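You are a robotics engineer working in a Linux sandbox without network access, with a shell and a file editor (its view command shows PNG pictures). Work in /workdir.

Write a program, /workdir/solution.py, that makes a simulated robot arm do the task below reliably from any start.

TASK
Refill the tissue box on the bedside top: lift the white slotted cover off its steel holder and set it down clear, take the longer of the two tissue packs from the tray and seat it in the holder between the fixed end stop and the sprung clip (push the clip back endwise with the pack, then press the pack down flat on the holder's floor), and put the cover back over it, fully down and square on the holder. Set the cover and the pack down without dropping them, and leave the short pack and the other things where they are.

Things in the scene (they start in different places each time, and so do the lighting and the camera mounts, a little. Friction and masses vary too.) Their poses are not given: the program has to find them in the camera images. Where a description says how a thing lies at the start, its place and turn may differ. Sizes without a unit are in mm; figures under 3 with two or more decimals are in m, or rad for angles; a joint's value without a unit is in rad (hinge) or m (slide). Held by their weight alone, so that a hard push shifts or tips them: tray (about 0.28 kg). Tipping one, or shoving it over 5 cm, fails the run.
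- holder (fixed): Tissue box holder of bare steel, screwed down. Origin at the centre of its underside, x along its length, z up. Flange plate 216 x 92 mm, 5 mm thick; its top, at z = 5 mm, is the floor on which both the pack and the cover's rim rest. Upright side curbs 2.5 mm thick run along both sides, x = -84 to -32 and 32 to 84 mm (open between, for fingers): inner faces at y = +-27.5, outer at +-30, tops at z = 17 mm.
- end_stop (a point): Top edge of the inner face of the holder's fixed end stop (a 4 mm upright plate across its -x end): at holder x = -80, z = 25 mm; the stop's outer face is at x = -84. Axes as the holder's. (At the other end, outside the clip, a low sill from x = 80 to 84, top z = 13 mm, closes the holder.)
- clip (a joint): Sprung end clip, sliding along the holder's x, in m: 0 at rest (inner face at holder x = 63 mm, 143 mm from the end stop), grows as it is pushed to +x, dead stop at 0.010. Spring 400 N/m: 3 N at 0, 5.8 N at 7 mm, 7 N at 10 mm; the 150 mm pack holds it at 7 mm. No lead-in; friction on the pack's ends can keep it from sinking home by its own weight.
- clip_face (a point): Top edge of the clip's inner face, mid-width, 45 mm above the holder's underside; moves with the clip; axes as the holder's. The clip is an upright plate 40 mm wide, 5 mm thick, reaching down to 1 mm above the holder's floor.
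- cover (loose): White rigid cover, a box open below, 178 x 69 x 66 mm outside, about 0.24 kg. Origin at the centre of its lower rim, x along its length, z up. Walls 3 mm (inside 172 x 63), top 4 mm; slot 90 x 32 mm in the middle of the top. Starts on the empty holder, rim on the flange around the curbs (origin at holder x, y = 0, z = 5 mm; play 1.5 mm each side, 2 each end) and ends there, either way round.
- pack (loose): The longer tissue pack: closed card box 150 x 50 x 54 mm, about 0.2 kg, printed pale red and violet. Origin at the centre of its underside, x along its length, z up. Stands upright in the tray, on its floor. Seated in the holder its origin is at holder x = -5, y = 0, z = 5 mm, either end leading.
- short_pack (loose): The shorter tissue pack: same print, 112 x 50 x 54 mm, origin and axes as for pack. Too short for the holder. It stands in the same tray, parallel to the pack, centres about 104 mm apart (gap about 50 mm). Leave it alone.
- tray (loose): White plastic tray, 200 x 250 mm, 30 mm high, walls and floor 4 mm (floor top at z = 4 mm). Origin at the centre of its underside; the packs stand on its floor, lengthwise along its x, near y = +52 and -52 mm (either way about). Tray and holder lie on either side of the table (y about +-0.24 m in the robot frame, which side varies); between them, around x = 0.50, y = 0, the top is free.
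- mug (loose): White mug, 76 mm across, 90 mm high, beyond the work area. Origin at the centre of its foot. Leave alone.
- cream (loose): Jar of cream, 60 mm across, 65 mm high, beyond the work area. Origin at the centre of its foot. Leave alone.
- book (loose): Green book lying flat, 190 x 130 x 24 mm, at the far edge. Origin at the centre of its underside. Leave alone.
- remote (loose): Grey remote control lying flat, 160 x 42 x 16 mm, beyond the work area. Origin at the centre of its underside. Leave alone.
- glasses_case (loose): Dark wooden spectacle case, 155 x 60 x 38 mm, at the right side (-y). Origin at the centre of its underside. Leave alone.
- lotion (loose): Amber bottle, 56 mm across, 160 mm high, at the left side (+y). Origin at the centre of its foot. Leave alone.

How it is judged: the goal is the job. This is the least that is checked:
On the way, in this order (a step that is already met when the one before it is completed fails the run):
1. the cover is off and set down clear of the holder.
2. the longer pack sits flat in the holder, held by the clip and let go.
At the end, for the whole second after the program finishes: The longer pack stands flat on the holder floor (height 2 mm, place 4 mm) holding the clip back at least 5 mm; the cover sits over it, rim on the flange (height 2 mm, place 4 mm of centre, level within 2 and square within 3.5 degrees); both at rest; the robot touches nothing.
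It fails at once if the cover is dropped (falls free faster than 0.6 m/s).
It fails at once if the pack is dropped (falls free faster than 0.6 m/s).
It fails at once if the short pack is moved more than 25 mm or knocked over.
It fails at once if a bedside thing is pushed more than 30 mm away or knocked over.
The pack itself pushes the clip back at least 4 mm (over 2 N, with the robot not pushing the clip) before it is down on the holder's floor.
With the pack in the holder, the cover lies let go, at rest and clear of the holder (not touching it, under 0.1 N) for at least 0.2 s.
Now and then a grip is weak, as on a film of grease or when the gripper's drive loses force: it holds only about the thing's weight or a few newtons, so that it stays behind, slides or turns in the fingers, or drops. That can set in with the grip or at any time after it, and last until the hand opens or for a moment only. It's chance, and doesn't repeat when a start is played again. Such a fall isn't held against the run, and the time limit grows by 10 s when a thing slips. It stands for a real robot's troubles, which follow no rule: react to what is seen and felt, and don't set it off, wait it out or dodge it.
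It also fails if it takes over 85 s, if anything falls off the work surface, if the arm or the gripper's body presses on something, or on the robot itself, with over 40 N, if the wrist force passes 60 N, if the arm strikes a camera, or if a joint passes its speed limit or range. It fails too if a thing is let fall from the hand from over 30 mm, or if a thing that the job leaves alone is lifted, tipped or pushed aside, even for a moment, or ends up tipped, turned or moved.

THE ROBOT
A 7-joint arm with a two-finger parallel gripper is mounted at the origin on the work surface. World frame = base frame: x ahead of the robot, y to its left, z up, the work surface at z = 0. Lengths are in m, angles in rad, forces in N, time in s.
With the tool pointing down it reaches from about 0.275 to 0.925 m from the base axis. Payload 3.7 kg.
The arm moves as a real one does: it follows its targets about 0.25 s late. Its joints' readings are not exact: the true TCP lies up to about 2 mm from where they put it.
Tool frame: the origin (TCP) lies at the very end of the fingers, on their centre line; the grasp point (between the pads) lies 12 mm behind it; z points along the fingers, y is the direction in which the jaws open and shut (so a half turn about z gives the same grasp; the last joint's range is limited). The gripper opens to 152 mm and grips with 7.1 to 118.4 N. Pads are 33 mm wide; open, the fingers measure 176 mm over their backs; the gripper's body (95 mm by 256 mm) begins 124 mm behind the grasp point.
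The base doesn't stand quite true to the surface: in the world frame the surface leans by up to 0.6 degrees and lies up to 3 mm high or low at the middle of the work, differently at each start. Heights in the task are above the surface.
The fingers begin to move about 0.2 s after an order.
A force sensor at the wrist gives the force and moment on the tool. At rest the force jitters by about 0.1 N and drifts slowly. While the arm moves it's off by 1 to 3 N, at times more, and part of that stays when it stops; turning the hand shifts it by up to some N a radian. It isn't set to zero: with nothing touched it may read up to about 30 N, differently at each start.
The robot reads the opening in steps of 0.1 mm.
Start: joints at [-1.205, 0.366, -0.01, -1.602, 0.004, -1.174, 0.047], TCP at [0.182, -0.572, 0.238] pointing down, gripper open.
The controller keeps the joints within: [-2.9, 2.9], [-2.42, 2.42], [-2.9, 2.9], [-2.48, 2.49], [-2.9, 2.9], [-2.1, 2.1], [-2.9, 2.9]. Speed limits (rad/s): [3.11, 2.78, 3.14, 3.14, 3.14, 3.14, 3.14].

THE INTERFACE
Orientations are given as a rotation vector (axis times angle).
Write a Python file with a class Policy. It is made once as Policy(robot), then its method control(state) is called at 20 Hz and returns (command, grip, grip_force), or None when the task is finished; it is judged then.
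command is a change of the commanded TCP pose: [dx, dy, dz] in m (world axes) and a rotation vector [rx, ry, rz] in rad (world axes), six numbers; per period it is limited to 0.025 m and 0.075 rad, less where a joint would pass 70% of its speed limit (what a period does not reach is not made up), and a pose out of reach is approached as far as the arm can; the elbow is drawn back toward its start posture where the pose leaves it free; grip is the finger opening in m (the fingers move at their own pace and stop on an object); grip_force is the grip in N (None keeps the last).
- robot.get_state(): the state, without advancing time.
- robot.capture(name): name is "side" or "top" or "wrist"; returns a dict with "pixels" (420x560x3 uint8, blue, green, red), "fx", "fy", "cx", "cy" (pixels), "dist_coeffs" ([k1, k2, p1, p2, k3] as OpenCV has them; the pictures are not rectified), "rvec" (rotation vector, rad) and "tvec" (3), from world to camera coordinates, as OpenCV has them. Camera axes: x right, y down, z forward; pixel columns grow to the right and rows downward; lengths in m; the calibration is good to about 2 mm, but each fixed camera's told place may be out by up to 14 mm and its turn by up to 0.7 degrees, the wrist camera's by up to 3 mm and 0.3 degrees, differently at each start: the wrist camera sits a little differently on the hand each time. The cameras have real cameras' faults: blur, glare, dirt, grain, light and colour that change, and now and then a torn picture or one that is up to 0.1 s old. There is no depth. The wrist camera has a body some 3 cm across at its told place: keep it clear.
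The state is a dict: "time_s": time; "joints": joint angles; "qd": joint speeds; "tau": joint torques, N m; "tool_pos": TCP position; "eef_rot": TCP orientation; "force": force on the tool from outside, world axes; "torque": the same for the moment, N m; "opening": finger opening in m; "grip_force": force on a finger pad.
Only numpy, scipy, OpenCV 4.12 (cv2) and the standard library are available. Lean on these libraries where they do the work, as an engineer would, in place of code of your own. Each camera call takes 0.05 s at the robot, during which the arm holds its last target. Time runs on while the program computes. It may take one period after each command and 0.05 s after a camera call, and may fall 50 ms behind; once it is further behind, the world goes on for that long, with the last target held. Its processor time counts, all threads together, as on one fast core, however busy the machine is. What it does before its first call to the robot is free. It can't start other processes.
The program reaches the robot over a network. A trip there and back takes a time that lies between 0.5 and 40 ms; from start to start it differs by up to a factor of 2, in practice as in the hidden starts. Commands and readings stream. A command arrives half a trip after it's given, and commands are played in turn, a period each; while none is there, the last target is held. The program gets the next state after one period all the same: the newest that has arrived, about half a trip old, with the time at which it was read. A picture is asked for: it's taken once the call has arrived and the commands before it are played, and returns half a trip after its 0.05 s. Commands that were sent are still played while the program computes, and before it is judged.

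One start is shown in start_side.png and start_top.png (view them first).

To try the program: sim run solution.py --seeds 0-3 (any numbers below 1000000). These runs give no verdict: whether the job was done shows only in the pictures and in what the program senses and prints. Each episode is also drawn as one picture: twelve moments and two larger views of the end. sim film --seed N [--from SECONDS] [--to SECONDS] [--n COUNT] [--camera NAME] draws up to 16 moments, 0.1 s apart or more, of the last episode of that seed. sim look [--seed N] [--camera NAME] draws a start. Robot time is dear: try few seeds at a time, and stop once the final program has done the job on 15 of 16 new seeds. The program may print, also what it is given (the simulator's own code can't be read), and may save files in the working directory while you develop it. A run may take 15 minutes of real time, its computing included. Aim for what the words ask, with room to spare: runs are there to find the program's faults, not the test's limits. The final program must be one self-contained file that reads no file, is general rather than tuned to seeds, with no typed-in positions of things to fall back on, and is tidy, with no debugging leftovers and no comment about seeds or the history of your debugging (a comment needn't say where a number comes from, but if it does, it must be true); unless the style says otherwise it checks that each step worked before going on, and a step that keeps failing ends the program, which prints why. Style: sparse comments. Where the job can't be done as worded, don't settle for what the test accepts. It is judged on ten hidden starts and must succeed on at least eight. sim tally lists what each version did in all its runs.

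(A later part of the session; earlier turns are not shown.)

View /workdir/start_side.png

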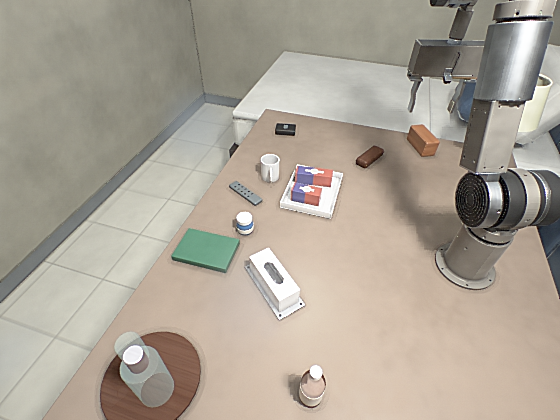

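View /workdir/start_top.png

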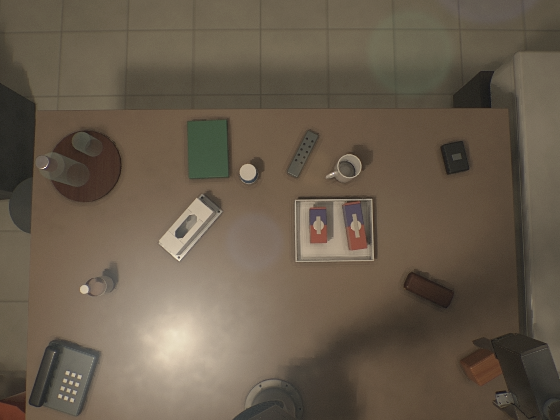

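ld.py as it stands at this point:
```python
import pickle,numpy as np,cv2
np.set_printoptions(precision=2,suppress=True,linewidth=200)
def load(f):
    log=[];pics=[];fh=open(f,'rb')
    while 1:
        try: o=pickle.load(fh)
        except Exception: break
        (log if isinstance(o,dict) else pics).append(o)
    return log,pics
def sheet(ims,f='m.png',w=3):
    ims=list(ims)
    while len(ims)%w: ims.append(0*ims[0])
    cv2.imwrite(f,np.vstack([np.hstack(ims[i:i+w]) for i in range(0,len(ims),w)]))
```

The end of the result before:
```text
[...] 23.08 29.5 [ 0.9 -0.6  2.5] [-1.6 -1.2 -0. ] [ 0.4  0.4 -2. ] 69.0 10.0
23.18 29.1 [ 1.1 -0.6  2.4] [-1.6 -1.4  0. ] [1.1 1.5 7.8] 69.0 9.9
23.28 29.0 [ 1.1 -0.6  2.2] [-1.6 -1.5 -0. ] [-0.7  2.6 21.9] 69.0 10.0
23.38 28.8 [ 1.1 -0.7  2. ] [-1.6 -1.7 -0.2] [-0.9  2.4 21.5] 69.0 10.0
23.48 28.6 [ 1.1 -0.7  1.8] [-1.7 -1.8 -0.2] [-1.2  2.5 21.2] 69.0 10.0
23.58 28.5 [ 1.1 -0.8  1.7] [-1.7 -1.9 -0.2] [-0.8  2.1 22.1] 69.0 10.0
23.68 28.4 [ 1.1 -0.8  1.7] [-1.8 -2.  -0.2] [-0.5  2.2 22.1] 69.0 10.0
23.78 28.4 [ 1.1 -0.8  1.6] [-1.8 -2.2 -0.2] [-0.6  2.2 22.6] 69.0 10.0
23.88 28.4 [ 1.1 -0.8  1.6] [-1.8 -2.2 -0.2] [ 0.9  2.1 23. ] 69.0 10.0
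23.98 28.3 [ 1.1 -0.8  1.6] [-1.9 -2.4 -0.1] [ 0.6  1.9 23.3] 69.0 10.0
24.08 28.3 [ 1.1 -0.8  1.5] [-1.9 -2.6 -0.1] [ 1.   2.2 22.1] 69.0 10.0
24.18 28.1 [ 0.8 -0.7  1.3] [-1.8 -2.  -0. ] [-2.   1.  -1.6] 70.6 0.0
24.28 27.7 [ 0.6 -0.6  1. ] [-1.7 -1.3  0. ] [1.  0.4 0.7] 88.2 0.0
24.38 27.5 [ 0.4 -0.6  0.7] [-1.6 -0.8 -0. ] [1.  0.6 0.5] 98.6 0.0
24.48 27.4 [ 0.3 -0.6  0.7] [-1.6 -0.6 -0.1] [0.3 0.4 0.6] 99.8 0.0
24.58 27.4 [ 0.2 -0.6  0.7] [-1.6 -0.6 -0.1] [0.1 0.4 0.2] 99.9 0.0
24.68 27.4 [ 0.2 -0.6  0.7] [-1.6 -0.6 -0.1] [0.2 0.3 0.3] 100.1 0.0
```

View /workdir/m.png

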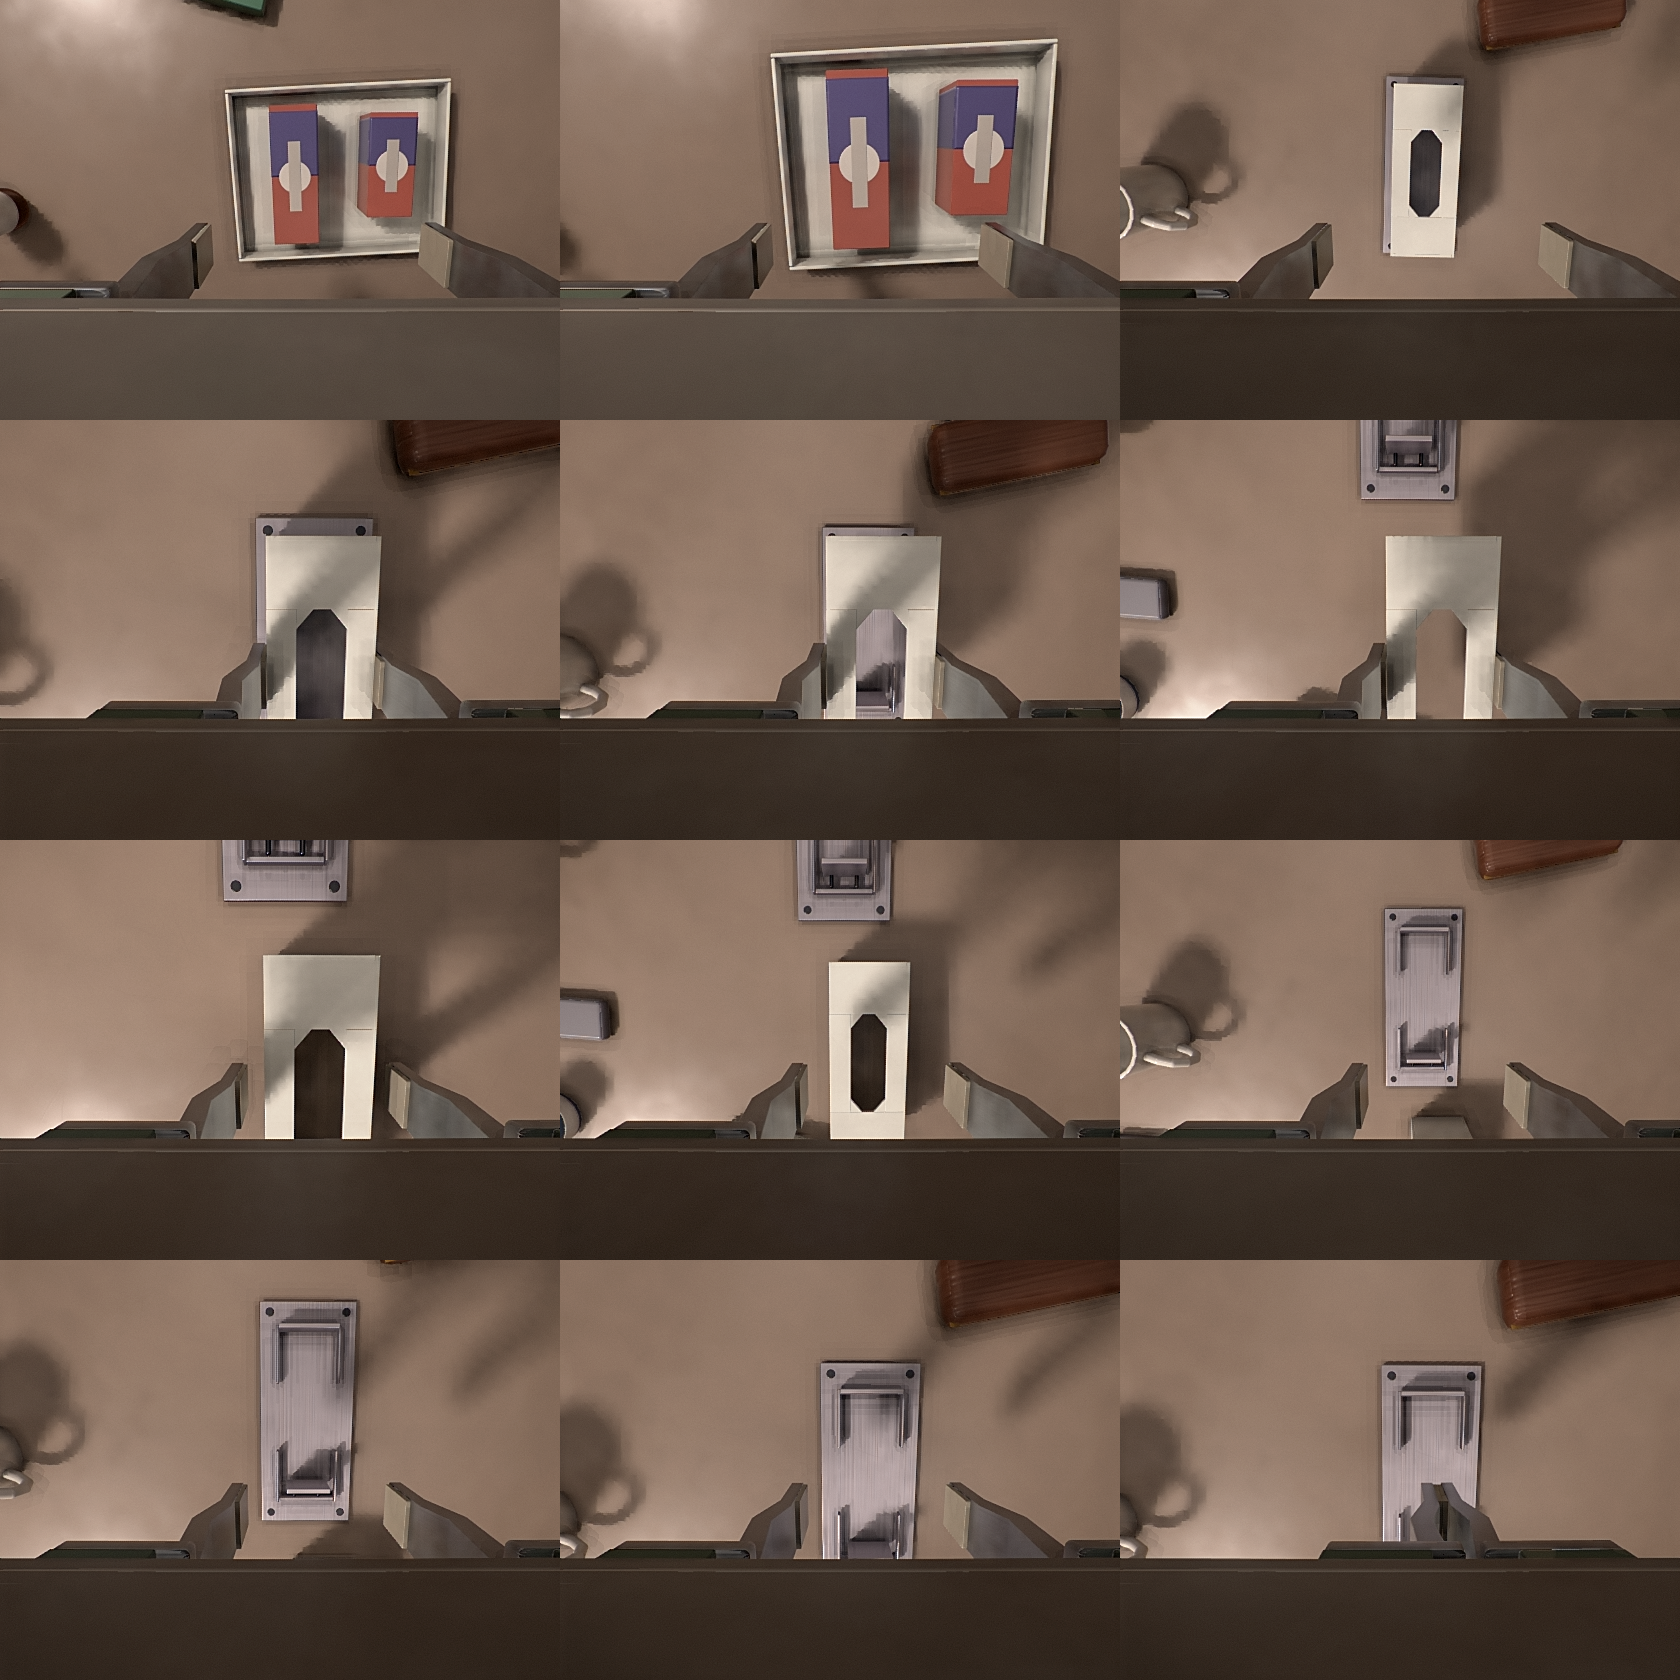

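```bash
cd /workdir; cat > vis.py <<'E'
"""Refill the tissue box: cover off, long pack into the sprung holder, cover back on."""
from collections import deque

import cv2
import numpy as np
from numpy.linalg import inv, norm
from scipy.spatial.transform import Rotation

MM = 1e-3
DEG = np.pi / 180


def pose(x=0.0, y=0.0, z=0.0, turn=(0, 0, 0)):
    T = np.eye(4)
    T[:3, :3] = Rotation.from_rotvec(np.ravel(turn)).as_matrix()
    T[:3, 3] = x, y, z
    return T


def level(x, y, z, yaw):
    return pose(x, y, z, (0, 0, yaw))


def carry_points(T, points):
    return points @ T[:3, :3].T + T[:3, 3]


def yaw_of(T):
    return np.arctan2(T[1, 0], T[0, 0])


def tilt_of(T):
    return np.arccos(min(1.0, abs(T[2, 2])))


def facing(T, yaw):
    """The pose of a thing that is alike both ways round, with its x nearest to yaw."""
    return T if np.cos(yaw_of(T) - yaw) >= 0 else T @ level(0, 0, 0, np.pi)


# An edge model has rows (point, direction, sign). Sign +1: the thing's cue is
# stronger to the left of the edge, -1: to the right, 0: unknown. Sizes in mm.
def edge(a, b, sign=0, step=3.0):
    a, b = np.array(a, float), np.array(b, float)
    length = norm(b - a)
    along = (b - a) / length
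    return np.array([[*(a + s * along) * MM, *along, sign]
                     for s in np.linspace(2, length - 2, max(2, int(length / step)))])


def loop(corners, sign=0, step=3.0):
    return np.vstack([edge(a, b, sign, step) for a, b in zip(corners, corners[1:] + corners[:1])])


def rectangle(x, y, z, sign=0):
    return loop([(x, -y, z), (x, y, z), (-x, y, z), (-x, -y, z)], sign)


def dark_disc(x, y, z, r):
    return np.array([[(x + r * np.cos(a)) * MM, (y + r * np.sin(a)) * MM, z * MM, -np.sin(a), np.cos(a), 0, -1]
                     for a in np.arange(0, 360, 20) * DEG])


def whiteness(image):
    return np.minimum(image[..., 0], image[..., 1])


def chroma(image):
    log = np.log(image + 8)
    return log[..., ::2] - log[..., 1:2]


def magenta(image):
    return chroma(image).sum(-1)


def cover_print(x, y):
    x, y = abs(x), abs(y)
    slot = (x < 45) & (y < 16) & (x + y < 51)
    return np.where(slot, 0.0, np.where((x < 89) & (y < 34.5), 1.0, 0.3))


def pack_print(half):
    def paint(x, y):
        label = (np.hypot(x, y) < 16) | ((abs(x) < half / 2) & (abs(y) < 6.5))
        inked = (abs(x) < half) & (abs(y) < 25) & ~label
        violet = (x > 0) & (x < 0.92 * half)
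        return inked[..., None] * np.where(violet[..., None], [0.75, 0.15], [-0.1, 0.85])
    return paint


class Thing:
    def __init__(self, name, size, edges, cue, paint=None, shade=None, grip_height=0):
        self.name, self.size, self.edges, self.cue = name, np.array(size) * MM, edges, cue
        self.paint, self.shade = paint, shade
        self.grasp = pose(z=grip_height * MM, turn=(np.pi, 0, 0))
        self.corners = self.size * [(x, y, z) for z in (0, 1) for x, y in ((.5, -.5), (.5, .5), (-.5, .5), (-.5, -.5))]


SLOT = [(x, y, 66) for x, y in ((45, -6), (45, 6), (35, 16), (-35, 16), (-45, 6), (-45, -6), (-35, -16), (35, -16))]
SCREWS = [dark_disc(x, y, 5.5, 4) for x in (-99, 99) for y in (-37, 37)]
COVER = Thing("cover", (178, 69, 66), np.vstack([rectangle(89, 34.5, 66, 1), loop(SLOT, -1)]),
              whiteness, cover_print, whiteness, 28)
PACK = Thing("pack", (150, 50, 54), rectangle(75, 25, 54, 1), magenta, pack_print(75), chroma, 16)
SHORT_PACK = Thing("short pack", (112, 50, 54), rectangle(56, 25, 54, 1), magenta, pack_print(56), chroma)
HOLDER = Thing("holder", (216, 92, 5), np.vstack([rectangle(108, 46, 5), *SCREWS]), whiteness)


class View:
    """The median of a few pictures taken from one place."""

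    def __init__(self, shots):
        c = shots[len(shots) // 2]
        a, b, d = (shots[i]["pixels"] for i in (0, len(shots) // 2, -1))
        median = np.clip(b, np.minimum(a, d), np.maximum(a, d))
        self.image = cv2.GaussianBlur(median.astype(np.float32), (0, 0), 0.7)
        self.focal, self.centre = np.array([c["fx"], c["fy"]]), np.array([c["cx"], c["cy"]])
        self.distortion = np.ravel(c["dist_coeffs"])
        self.from_world = pose(*np.ravel(c["tvec"]), c["rvec"])
        self.hidden = np.zeros(self.image.shape[:2], np.uint8)
        self.tool = None

    def project(self, points):
        # cv2.projectPoints also builds Jacobians, which is too slow for whole maps.
        p = carry_points(self.from_world, points)
        x, y = p[..., 0] / p[..., 2], p[..., 1] / p[..., 2]
        k1, k2, p1, p2, k3 = self.distortion
        r = np.minimum(x * x + y * y, 1.5)
        gain = 1 + r * (k1 + r * (k2 + r * k3))
        bent = np.stack([x * gain + 2 * p1 * x * y + p2 * (r + 2 * x * x),
                         y * gain + 2 * p2 * x * y + p1 * (r + 2 * y * y)], -1)
        return bent * self.focal + self.centre

    def sample(self, pixels):
        pixels = pixels.astype(np.float32)
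        seen = cv2.remap(self.hidden, pixels, None, cv2.INTER_NEAREST, borderValue=1) == 0
        return cv2.remap(self.image, pixels, None, cv2.INTER_LINEAR, borderMode=cv2.BORDER_REPLICATE), seen

    def hide(self, points):
        hull = cv2.convexHull(self.project(points).round().astype(np.int32))
        cv2.fillConvexPoly(self.hidden, hull, 1)
        cv2.polylines(self.hidden, [hull], True, 1, 4)

    def search(self, thing, around, radius, yaws, res=2 * MM, avoid=()):
        """Best match of the thing's printed top, standing level at the height of `around`."""
        reach = (thing.size[:2] / 2 + 12 * MM) // res
        template = thing.paint(*np.meshgrid(*(np.arange(-n, n + 1) * res / MM for n in reach)))
        template = cv2.GaussianBlur(template.astype(np.float32), (0, 0), 0.7)
        n = int(radius / res + reach[0])
        x, y = np.meshgrid(*[np.arange(-n, n + 1) * res] * 2)
        plan, seen = self.sample(self.project(np.dstack([x, y, 0 * x + thing.size[2]]) + around))
        plan[~seen] = self.image[::8, ::8].mean((0, 1))
        plan = np.ascontiguousarray(thing.shade(plan))
        # A faint chequer keeps featureless places from matching.
        plan.T[..., ::2, ::2] += 0.04 * np.ptp(plan)
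        best, found = -1.0, level(*around, 0)
        for yaw in yaws:
            spin = cv2.getRotationMatrix2D((n, n), yaw / DEG, 1)
            turned = cv2.warpAffine(plan, spin, x.shape, borderMode=cv2.BORDER_REFLECT)
            scores = cv2.matchTemplate(turned, template, cv2.TM_CCOEFF_NORMED)
            frame, origin = level(*around, yaw), n - reach
            allowed = cv2.circle(np.zeros(scores.shape, np.uint8), origin.astype(int), int(radius / res), 1, -1)
            for place, distance in avoid:
                at = origin + carry_points(inv(frame), place)[:2] / res
                cv2.circle(allowed, at.astype(int), int(distance / res), 0, -1)
            _, score, _, at = cv2.minMaxLoc(scores, allowed)
            if score > best:
                best, found = score, frame @ pose(*(at - origin) * res)
        return found, best

    def profiles(self, edges, T, cue, span):
        """Edge strength along each model point's normal in the picture."""
        at = self.project(carry_points(T, edges[:, :3]))
        along = self.project(carry_points(T, edges[:, :3] + edges[:, 3:6] * MM)) - at
        along /= norm(along, axis=1, keepdims=True)
        left = along[:, ::-1] * [1, -1]
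        offsets = np.arange(-span - 0.5, span + 0.6, 0.5)
        line = at[:, None] + offsets[:, None] * left[:, None]
        colours, seen = self.sample(line)
        colours = (colours + sum(self.sample(line + s * along[:, None])[0] for s in (-1, 1))) / 3
        strength = norm(colours[:, 2:] - colours[:, :-2], axis=2)
        value = cue(colours)
        strength[(value[:, 2:] - value[:, :-2]) * edges[:, 6:] < 0] *= 0.15
        return at, left, offsets[1:-1], strength * seen[:, 1:-1], seen[:, len(offsets) // 2]

    def match(self, edges, T, cue, span):
        at, left, offsets, strength, seen = self.profiles(edges, T, cue, span)
        a, b, c = strength[:, :-2], strength[:, 1:-1], strength[:, 2:]
        offsets = offsets[1:-1]
        peaks = b * (b > a) * (b >= c) * (a > 0) * (c > 0)
        pick = np.arange(len(at)), np.argmax(np.sqrt(peaks) * np.exp(-(offsets / span) ** 2), axis=1)
        shift = offsets[pick[1]] + np.clip(0.5 * (c - a)[pick] / np.maximum((2 * b - a - c)[pick], 1e-6), -1, 1) * 0.5
        return at + shift[:, None] * left, left, np.clip((peaks[pick] - 2) / 10, 0, 1) * seen, seen

    def fit(self, edges, cue, guess, play, spans=(7, 5, 3, 2.5, 2, 2)):
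        """Refine a pose on the picture's edges; play is the doubt in its own axes, in mm and degrees.

        Returns the pose and the share of lengthwise or crosswise edges found, whichever is less.
        """
        play = np.array(play) * np.repeat([MM, DEG], 3)
        u = np.zeros(6)

        def placed(u):
            return guess @ pose(*(u * play)[:3], (u * play)[3:])

        def pixels(u):
            return self.project(carry_points(placed(u), edges[:, :3]))

        for span in spans:
            target, normal, weight, seen = self.match(edges, placed(u), cue, span)
            now = pixels(u)
            slope = np.stack([((pixels(u + d) - now) * normal).sum(1) / 0.01 for d in 0.01 * np.eye(6)], 1)
            miss = ((target - now) * normal).sum(1)
            for _ in range(4):
                w = weight / (1 + (miss / (0.08 * span ** 2)) ** 2)
                step = np.linalg.solve(slope.T * w @ slope + np.eye(6), slope.T @ (w * miss) - u)
                u, miss = u + step, miss - slope @ step
        found = (abs(miss) < 1) & (weight > 0.15)
        lengthwise = abs(edges[:, 3]) > 0.8
        return placed(u), min(found[part & seen].sum() / max((part & seen).sum(), 10)
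                              for part in (lengthwise, ~lengthwise))
E
cat > t1.py <<'E'
from ld import *
from vis import *
import glob,time
def tool(st): return pose(*st['tool_pos'],st['eef_rot'])
def show(T): return np.r_[T[:3,3]*1e3,Rotation.from_matrix(T[:3,:3]).as_euler('xyz',degrees=True)]
def draw(v,E,T,z=3,sz=(180,300)):
    uv=v.project(carry_points(T,E[:,:3])); o=np.clip((uv.mean(0)-np.array(sz)/2).astype(int),0,[560-sz[0],420-sz[1]])
    im=cv2.resize(v.image[o[1]:o[1]+sz[1],o[0]:o[0]+sz[0]],None,fx=z,fy=z,interpolation=cv2.INTER_CUBIC).clip(0,255).astype(np.uint8)
    for p in uv: cv2.circle(im,tuple(((p-o+.5)*z).astype(int).tolist()),1,(0,255,0),-1)
    return im
if __name__=='__main__':
  ims=[]
  for f in sorted(glob.glob('d/v0*')):
    log,pics=load(f)
    top=View([pics[0][2]]); t=time.time()
    P,s=top.search(PACK,np.array([.5,0,.004]),.45,np.arange(0,360,10)*DEG,4*MM); print(show(P),s)
    S,s=top.search(SHORT_PACK,np.array([.5,0,.004]),.45,np.arange(0,360,10)*DEG,4*MM); print(show(S),s)
    C,s=top.search(COVER,np.array([.5,0,.005]),.45,np.arange(0,180,6)*DEG,4*MM); print(show(C),s,time.time()-t)
    for i,(tag,n,c,st) in enumerate(pics):
        if n!='wrist' or tag in('held','park'): continue
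        v=View([c]); v.hidden[280:]=1; th={'pack':PACK,'cover':COVER,'holder':HOLDER}[tag]; G=P if tag=='pack' else C; s=0;t=time.time()
        if th.paint: G,s=v.search(th,G[:3,3],.05,[yaw_of(G)+a*DEG for a in range(-12,13,3)])
        else: G=C1@pose(z=-.005)
        T,q=v.fit(th.edges,th.cue,G,(5,5,5,.5,.5,3)); print(tag,show(T),round(s,2),round(q,2),round(time.time()-t,3))
        if tag=='cover': C1=T
        if i in(3,5,13,14,17): ims.append(draw(v,th.edges,T))
  sheet(ims[1:],w=3)
E
python3 t1.py
```

View /workdir/m.png

```text
[428. 240.   4.   0.   0. 180.] 0.9182318449020386
[417.26 152.69   4.     0.     0.   -10.  ] 0.946408748626709
[ 348.32 -291.51    5.      0.      0.     66.  ] 0.906404972076416 0.7762932777404785
pack [ 426.05  241.08    2.04   -0.     -0.12 -177.57] 0.97 0.96 0.026
pack [ 425.95  241.26    2.64    0.02   -0.16 -177.44] 0.96 0.91 0.024
cover [ 348.46 -300.36    0.42   -0.02   -0.06   65.98] 0.93 0.83 0.013
cover [ 348.88 -300.38    0.24   -0.05   -0.24   66.01] 0.89 0.79 0.015
cover [ 348.43 -300.6     0.25   -0.05   -0.08   66.03] 0.65 0.68 0.014
cover [ 348.65 -300.39   -0.29   -0.12   -0.22   66.03] 0.55 0.77 0.013
[463.6  185.13   4.     0.     0.   -10.  ] 0.9490914344787598
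[457.35  80.63   4.     0.     0.   -10.  ] 0.9533224105834961
[ 454.72 -334.57    5.      0.      0.     96.  ] 0.8980598449707031 0.7547860145568848
pack [463.01 194.98  -0.81   0.03   0.04  -8.04] 0.96 0.98 0.024
pack [463.25 195.26  -0.97   0.07  -0.05  -8.07] 0.97 0.96 0.024
cover [ 454.66 -327.14    1.04   -0.07   -0.12   98.39] 0.91 0.83 0.013
cover [ 454.95 -327.27    0.97   -0.13   -0.13   98.42] 0.87 0.8 0.013
cover [ 454.37 -327.8     0.49   -0.03    0.08   98.41] 0.61 0.71 0.014
cover [ 454.34 -327.79    0.2    -0.05   -0.03   98.4 ] 0.53 0.77 0.013
cover [ 454.7  -328.06    0.18   -0.      0.01   98.31] 0.5 0.77 0.013
holder [ 455.18 -327.     -8.37   -0.18   -0.24   98.34] 0 0.98 0.007
holder [ 455.4  -327.23   -7.79   -0.24   -0.24   98.32] 0 0.98 0.008
holder [ 454.8  -327.43   -9.46   -0.03   -0.3    98.26] 0 1.0 0.008
holder [ 454.78 -327.32   -9.66   -0.03   -0.22   98.21] 0 0.93 0.008
```

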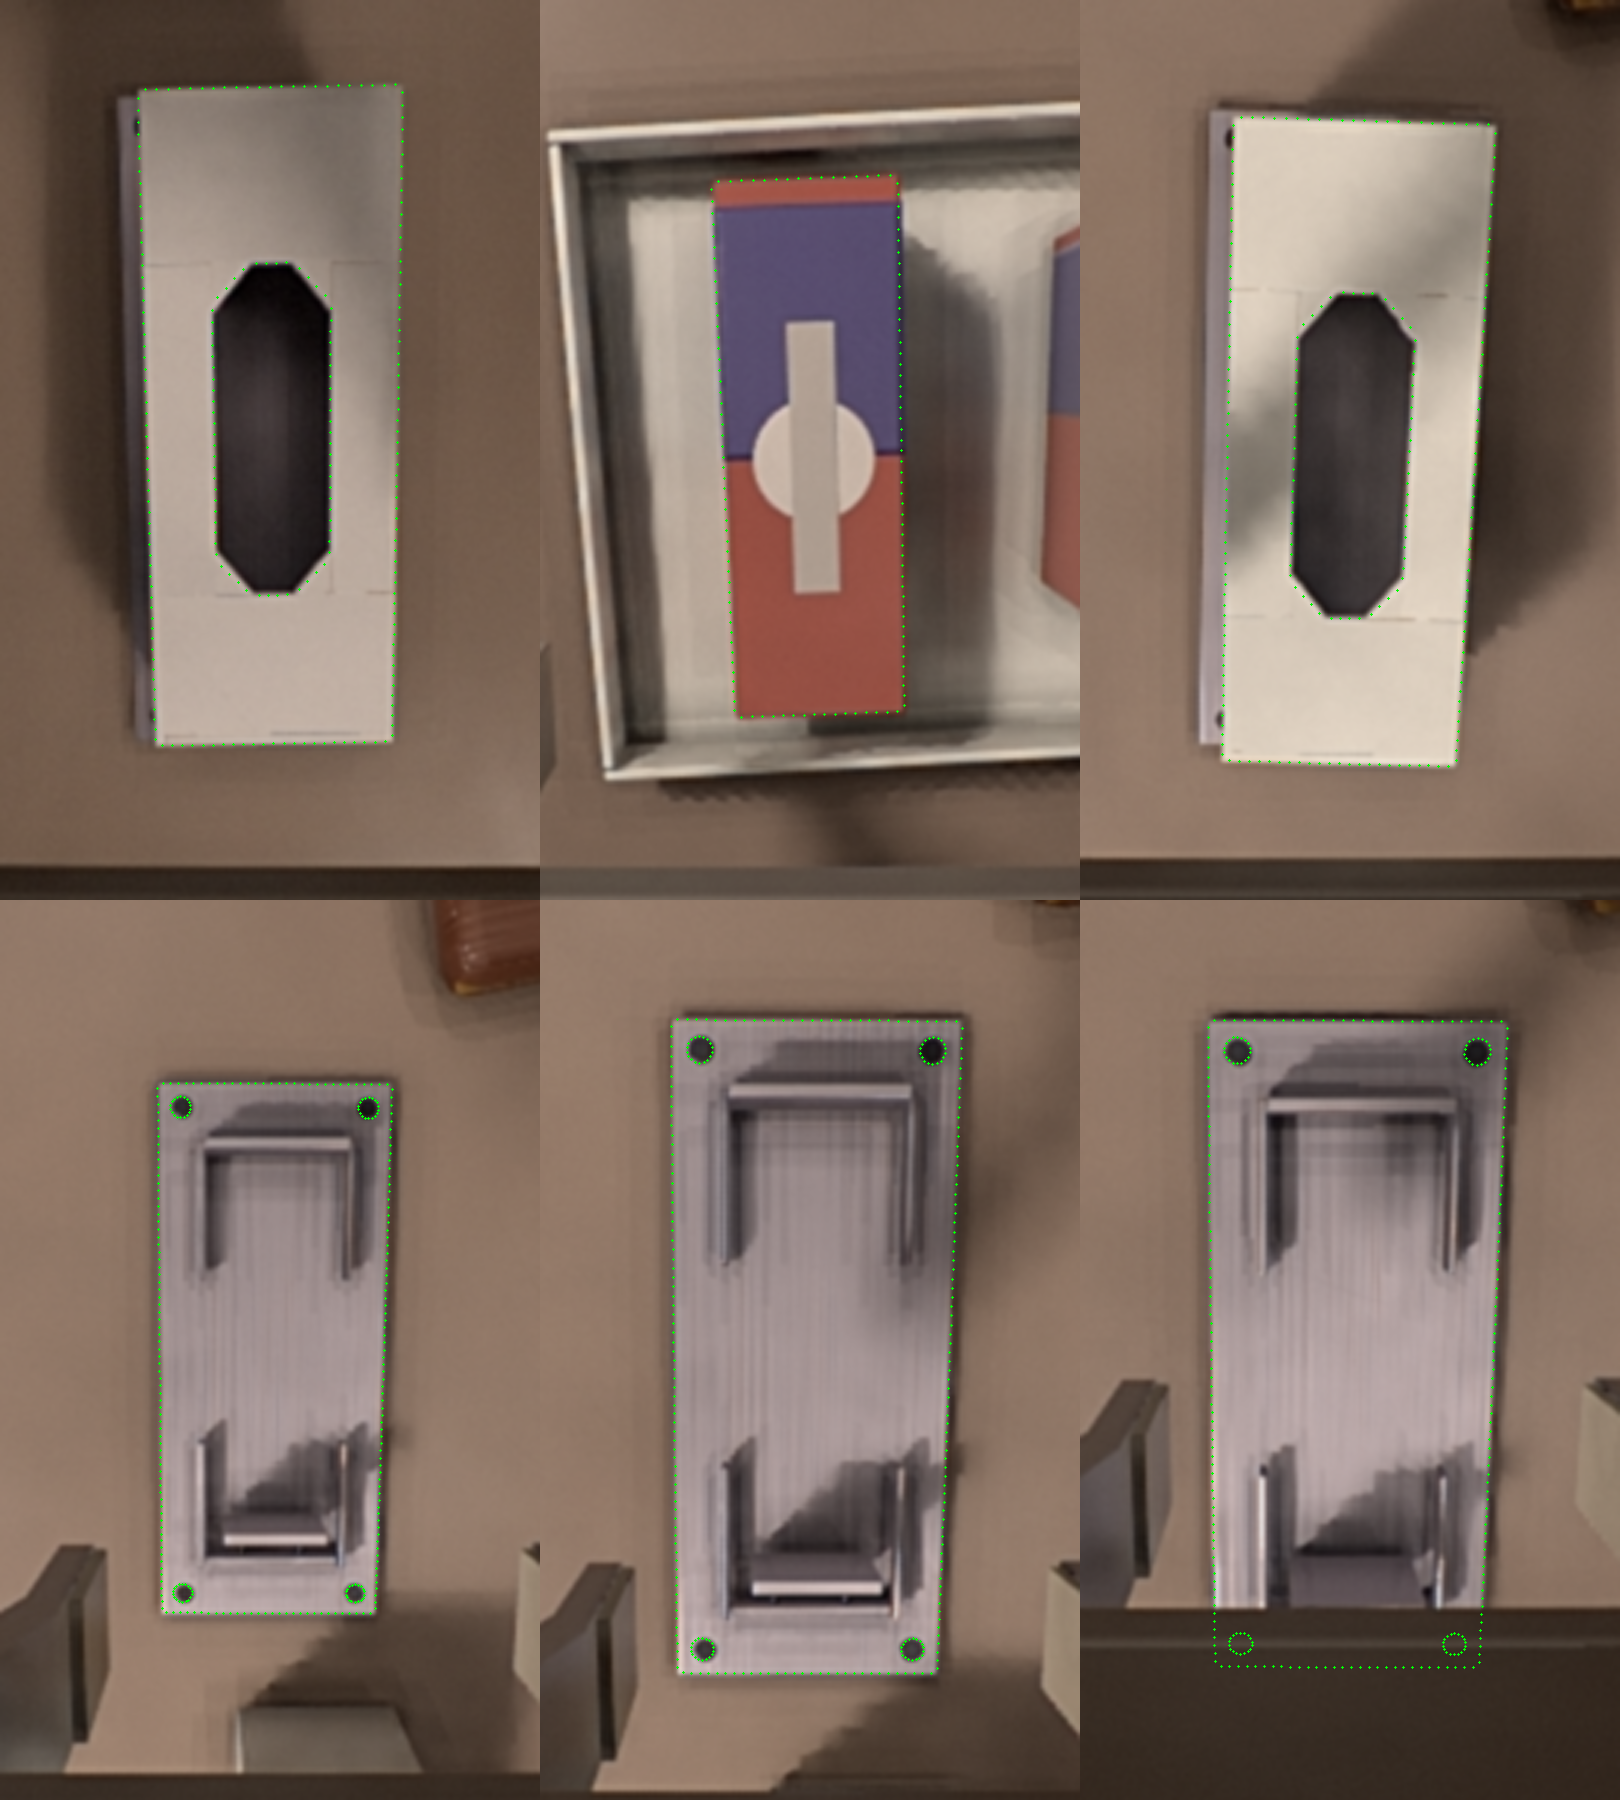

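```bash
cd /workdir; cat > t2.py <<'E'
from t1 import *
from scipy.optimize import least_squares
A,B=[load(f)[1] for f in sorted(glob.glob('d/v0*'))]
def dims(items,model,d0,cue,free):
    n=len(d0); x=np.r_[d0,np.zeros(len(free)*len(items))]
    def TT(x,i):
        u=np.zeros(6); u[free]=x[n+i*len(free):n+(i+1)*len(free)]; return items[i][1]@pose(*u[:3]*MM,u[3:]*DEG)
    for span in (4,3,2,2):
        M=[v.match(model(x[:n],i),TT(x,i),cue,span) for i,(v,_) in enumerate(items)]
        f=lambda x:np.concatenate([((m[0]-items[i][0].project(carry_points(TT(x,i),model(x[:n],i)[:,:3])))*m[1]).sum(1)*m[2] for i,m in enumerate(M)]+[.02*(x[:n]-d0)])
        x=least_squares(f,x,loss='cauchy',f_scale=.4,diff_step=1e-3).x
    print(x[:n]); print(x[n:].reshape(len(items),-1)); return [TT(x,i) for i in range(len(items))],x[:n]
import vis
def edge_(a,b,sign=0,step=0):
    a,b=np.array(a,float),np.array(b,float); al=(b-a)/norm(b-a)
    return np.array([[*(a+s*(b-a))*MM,*al,sign] for s in np.linspace(.12,.88,14)])
vis.edge=edge_
def V(p,row=280):
    v=View([p]); v.hidden[row:]=1; return v
def it(pics,idx,th,G): return [(V(pics[i][2]),V(pics[i][2]).fit(th.edges,th.cue,G,(5,5,5,.5,.5,3))[0]) for i in idx]
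C=level(.4548,-.3273,.001,98.4*DEG)
def cm(d,i):
    a,b,c,e=d; return np.vstack([rectangle(89,34.5,66,1),loop([(x,y,66) for x,y in((a,-b),(a,b),(c,e),(-c,e),(-a,b),(-a,-b),(-c,-e),(c,-e))],-1)])
dims(it(B,(4,5,6,7),COVER,C)+it(A,(4,5,6,7),COVER,level(.3486,-.3004,0,66*DEG)),cm,[45,6,34,16],whiteness,[0,1,2,3,4,5])
def hm(d,i): return np.vstack([rectangle(d[0],d[1],5)]+[dark_disc(x*d[2],y*d[3],5.5,d[4]) for x in(-1,1) for y in(-1,1)])
I=it(B,(13,14),HOLDER,C@pose(z=-.005))
for v,T in I:T[2,3]=-.004
dims(I,hm,[108,46,99,37,4],whiteness,[0,1,3,4,5])
def pm(d,i): return np.vstack([rectangle(75,25,54,1),rectangle(d[0],d[1],54.5,-1)])
dims(it(B,(2,3),PACK,level(.463,.195,0,-8*DEG))+it(A,(2,3),PACK,level(.426,.241,0.002,182.5*DEG)),pm,[37.5,6.5],magenta,[0,1,2,3,4,5])
L=[(o['wrist'][0],o['st']) for o in (pickle.load(open(f,'rb')) for f in sorted(glob.glob('d/probe*')))]+[A[i][2:] for i in(2,4,5,6)]+[B[i][2:] for i in(2,4,5,6,13,14)]
mount=View([L[0][0]]).from_world@tool(L[0][1])
def fm(d,i):
    h=L[i][1]['opening']*500; w,l,t=d
    return np.vstack([np.vstack([loop([(w,s*h,0),(-w,s*h,0),(-w,s*h,-l),(w,s*h,-l)]),edge_((w,s*(h+t),-l),(-w,s*(h+t),-l))]) for s in(-1,1)])
I=[]
for i,(c,st) in enumerate(L):
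    v=V(c,300); v.from_world=mount; E=fm([15,44,2.7],i)
    sc={(x,y):np.sqrt(v.profiles(E,pose(x*MM,y*MM),whiteness,1)[3]).mean() for x in range(-5,6) for y in range(-5,6)}
    x,y=max(sc,key=sc.get); I.append((v,pose(x*MM,y*MM)))
T,d=dims(I,fm,[15,44,2.7],whiteness,[0,1,2,5])
for t in T: print(show(t))
sheet([draw(I[i][0],fm(d,i),T[i],3,(300,100)) for i in range(12)],w=2)
E
python3 t2.py
```

View /workdir/m.png

```text
[44.71  5.33 32.21 15.81]
[[ 0.46 -0.55  0.09 -0.46 -0.57  0.08]
 [ 0.2  -0.28  0.16 -0.24 -0.26  0.07]
 [ 1.45  0.35  0.22  0.32 -1.43 -0.05]
 [ 0.4   0.69 -0.28  0.63 -0.43 -0.06]
 [ 0.4  -0.26  0.13 -0.22 -0.55  0.02]
 [ 0.23  0.05  0.11  0.03 -0.32 -0.02]
 [ 1.65  0.07  0.22  0.01 -1.62 -0.04]
 [ 2.57  0.04  1.58  0.16 -2.46 -0.15]]
[107.12  45.23  98.02  36.01   3.81]
[[-0.29 -0.11 -0.54 -0.21  0.05]
 [-0.13 -0.09 -0.54 -0.06  0.09]]
[37.7   6.57]
[[ 0.89  5.02  1.3   5.42 -1.21  0.08]
 [ 0.4   3.85  1.14  4.31 -0.73  0.08]
 [-1.04  1.39  1.78  1.48  1.46  0.05]
 [-0.42 -0.47  0.16 -0.54  0.72  0.1 ]]
[15.42 43.92  2.69]
[[-0.17  0.34  0.15  0.2 ]
 [-0.09 -0.37 -0.23 -0.23]
 [ 0.46  0.51  0.92  0.08]
 [ 0.22  0.45  0.89 -0.04]
 [ 0.25  0.49  0.75  0.01]
 [ 0.31 -0.36  1.19  0.16]
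 [-0.01 -0.39 -1.38 -0.52]
 [-0.05 -0.39 -1.34 -0.08]
 [-0.01 -0.39 -1.33 -0.08]
 [-0.14 -0.34 -0.98 -0.16]
 [-0.07 -0.34 -1.03 -0.1 ]
 [-0.08 -0.33 -1.04 -0.11]]
[-2.17  1.34  0.15  0.    0.    0.2 ]
[-1.09 -1.37 -0.23  0.    0.   -0.23]
[2.46 1.51 0.92 0.   0.   0.08]
[ 2.22  1.45  0.89  0.    0.   -0.04]
[2.25 1.49 0.75 0.   0.   0.01]
[2.31 1.64 1.19 0.   0.   0.16]
[ 0.99  0.61 -1.38  0.    0.   -0.52]
[-0.05  0.61 -1.34  0.    0.   -0.08]
[-0.01  0.61 -1.33  0.    0.   -0.08]
[-0.14  0.66 -0.98  0.    0.   -0.16]
[-0.07  0.66 -1.03  0.    0.   -0.1 ]
[-0.08  0.67 -1.04  0.    0.   -0.11]
```

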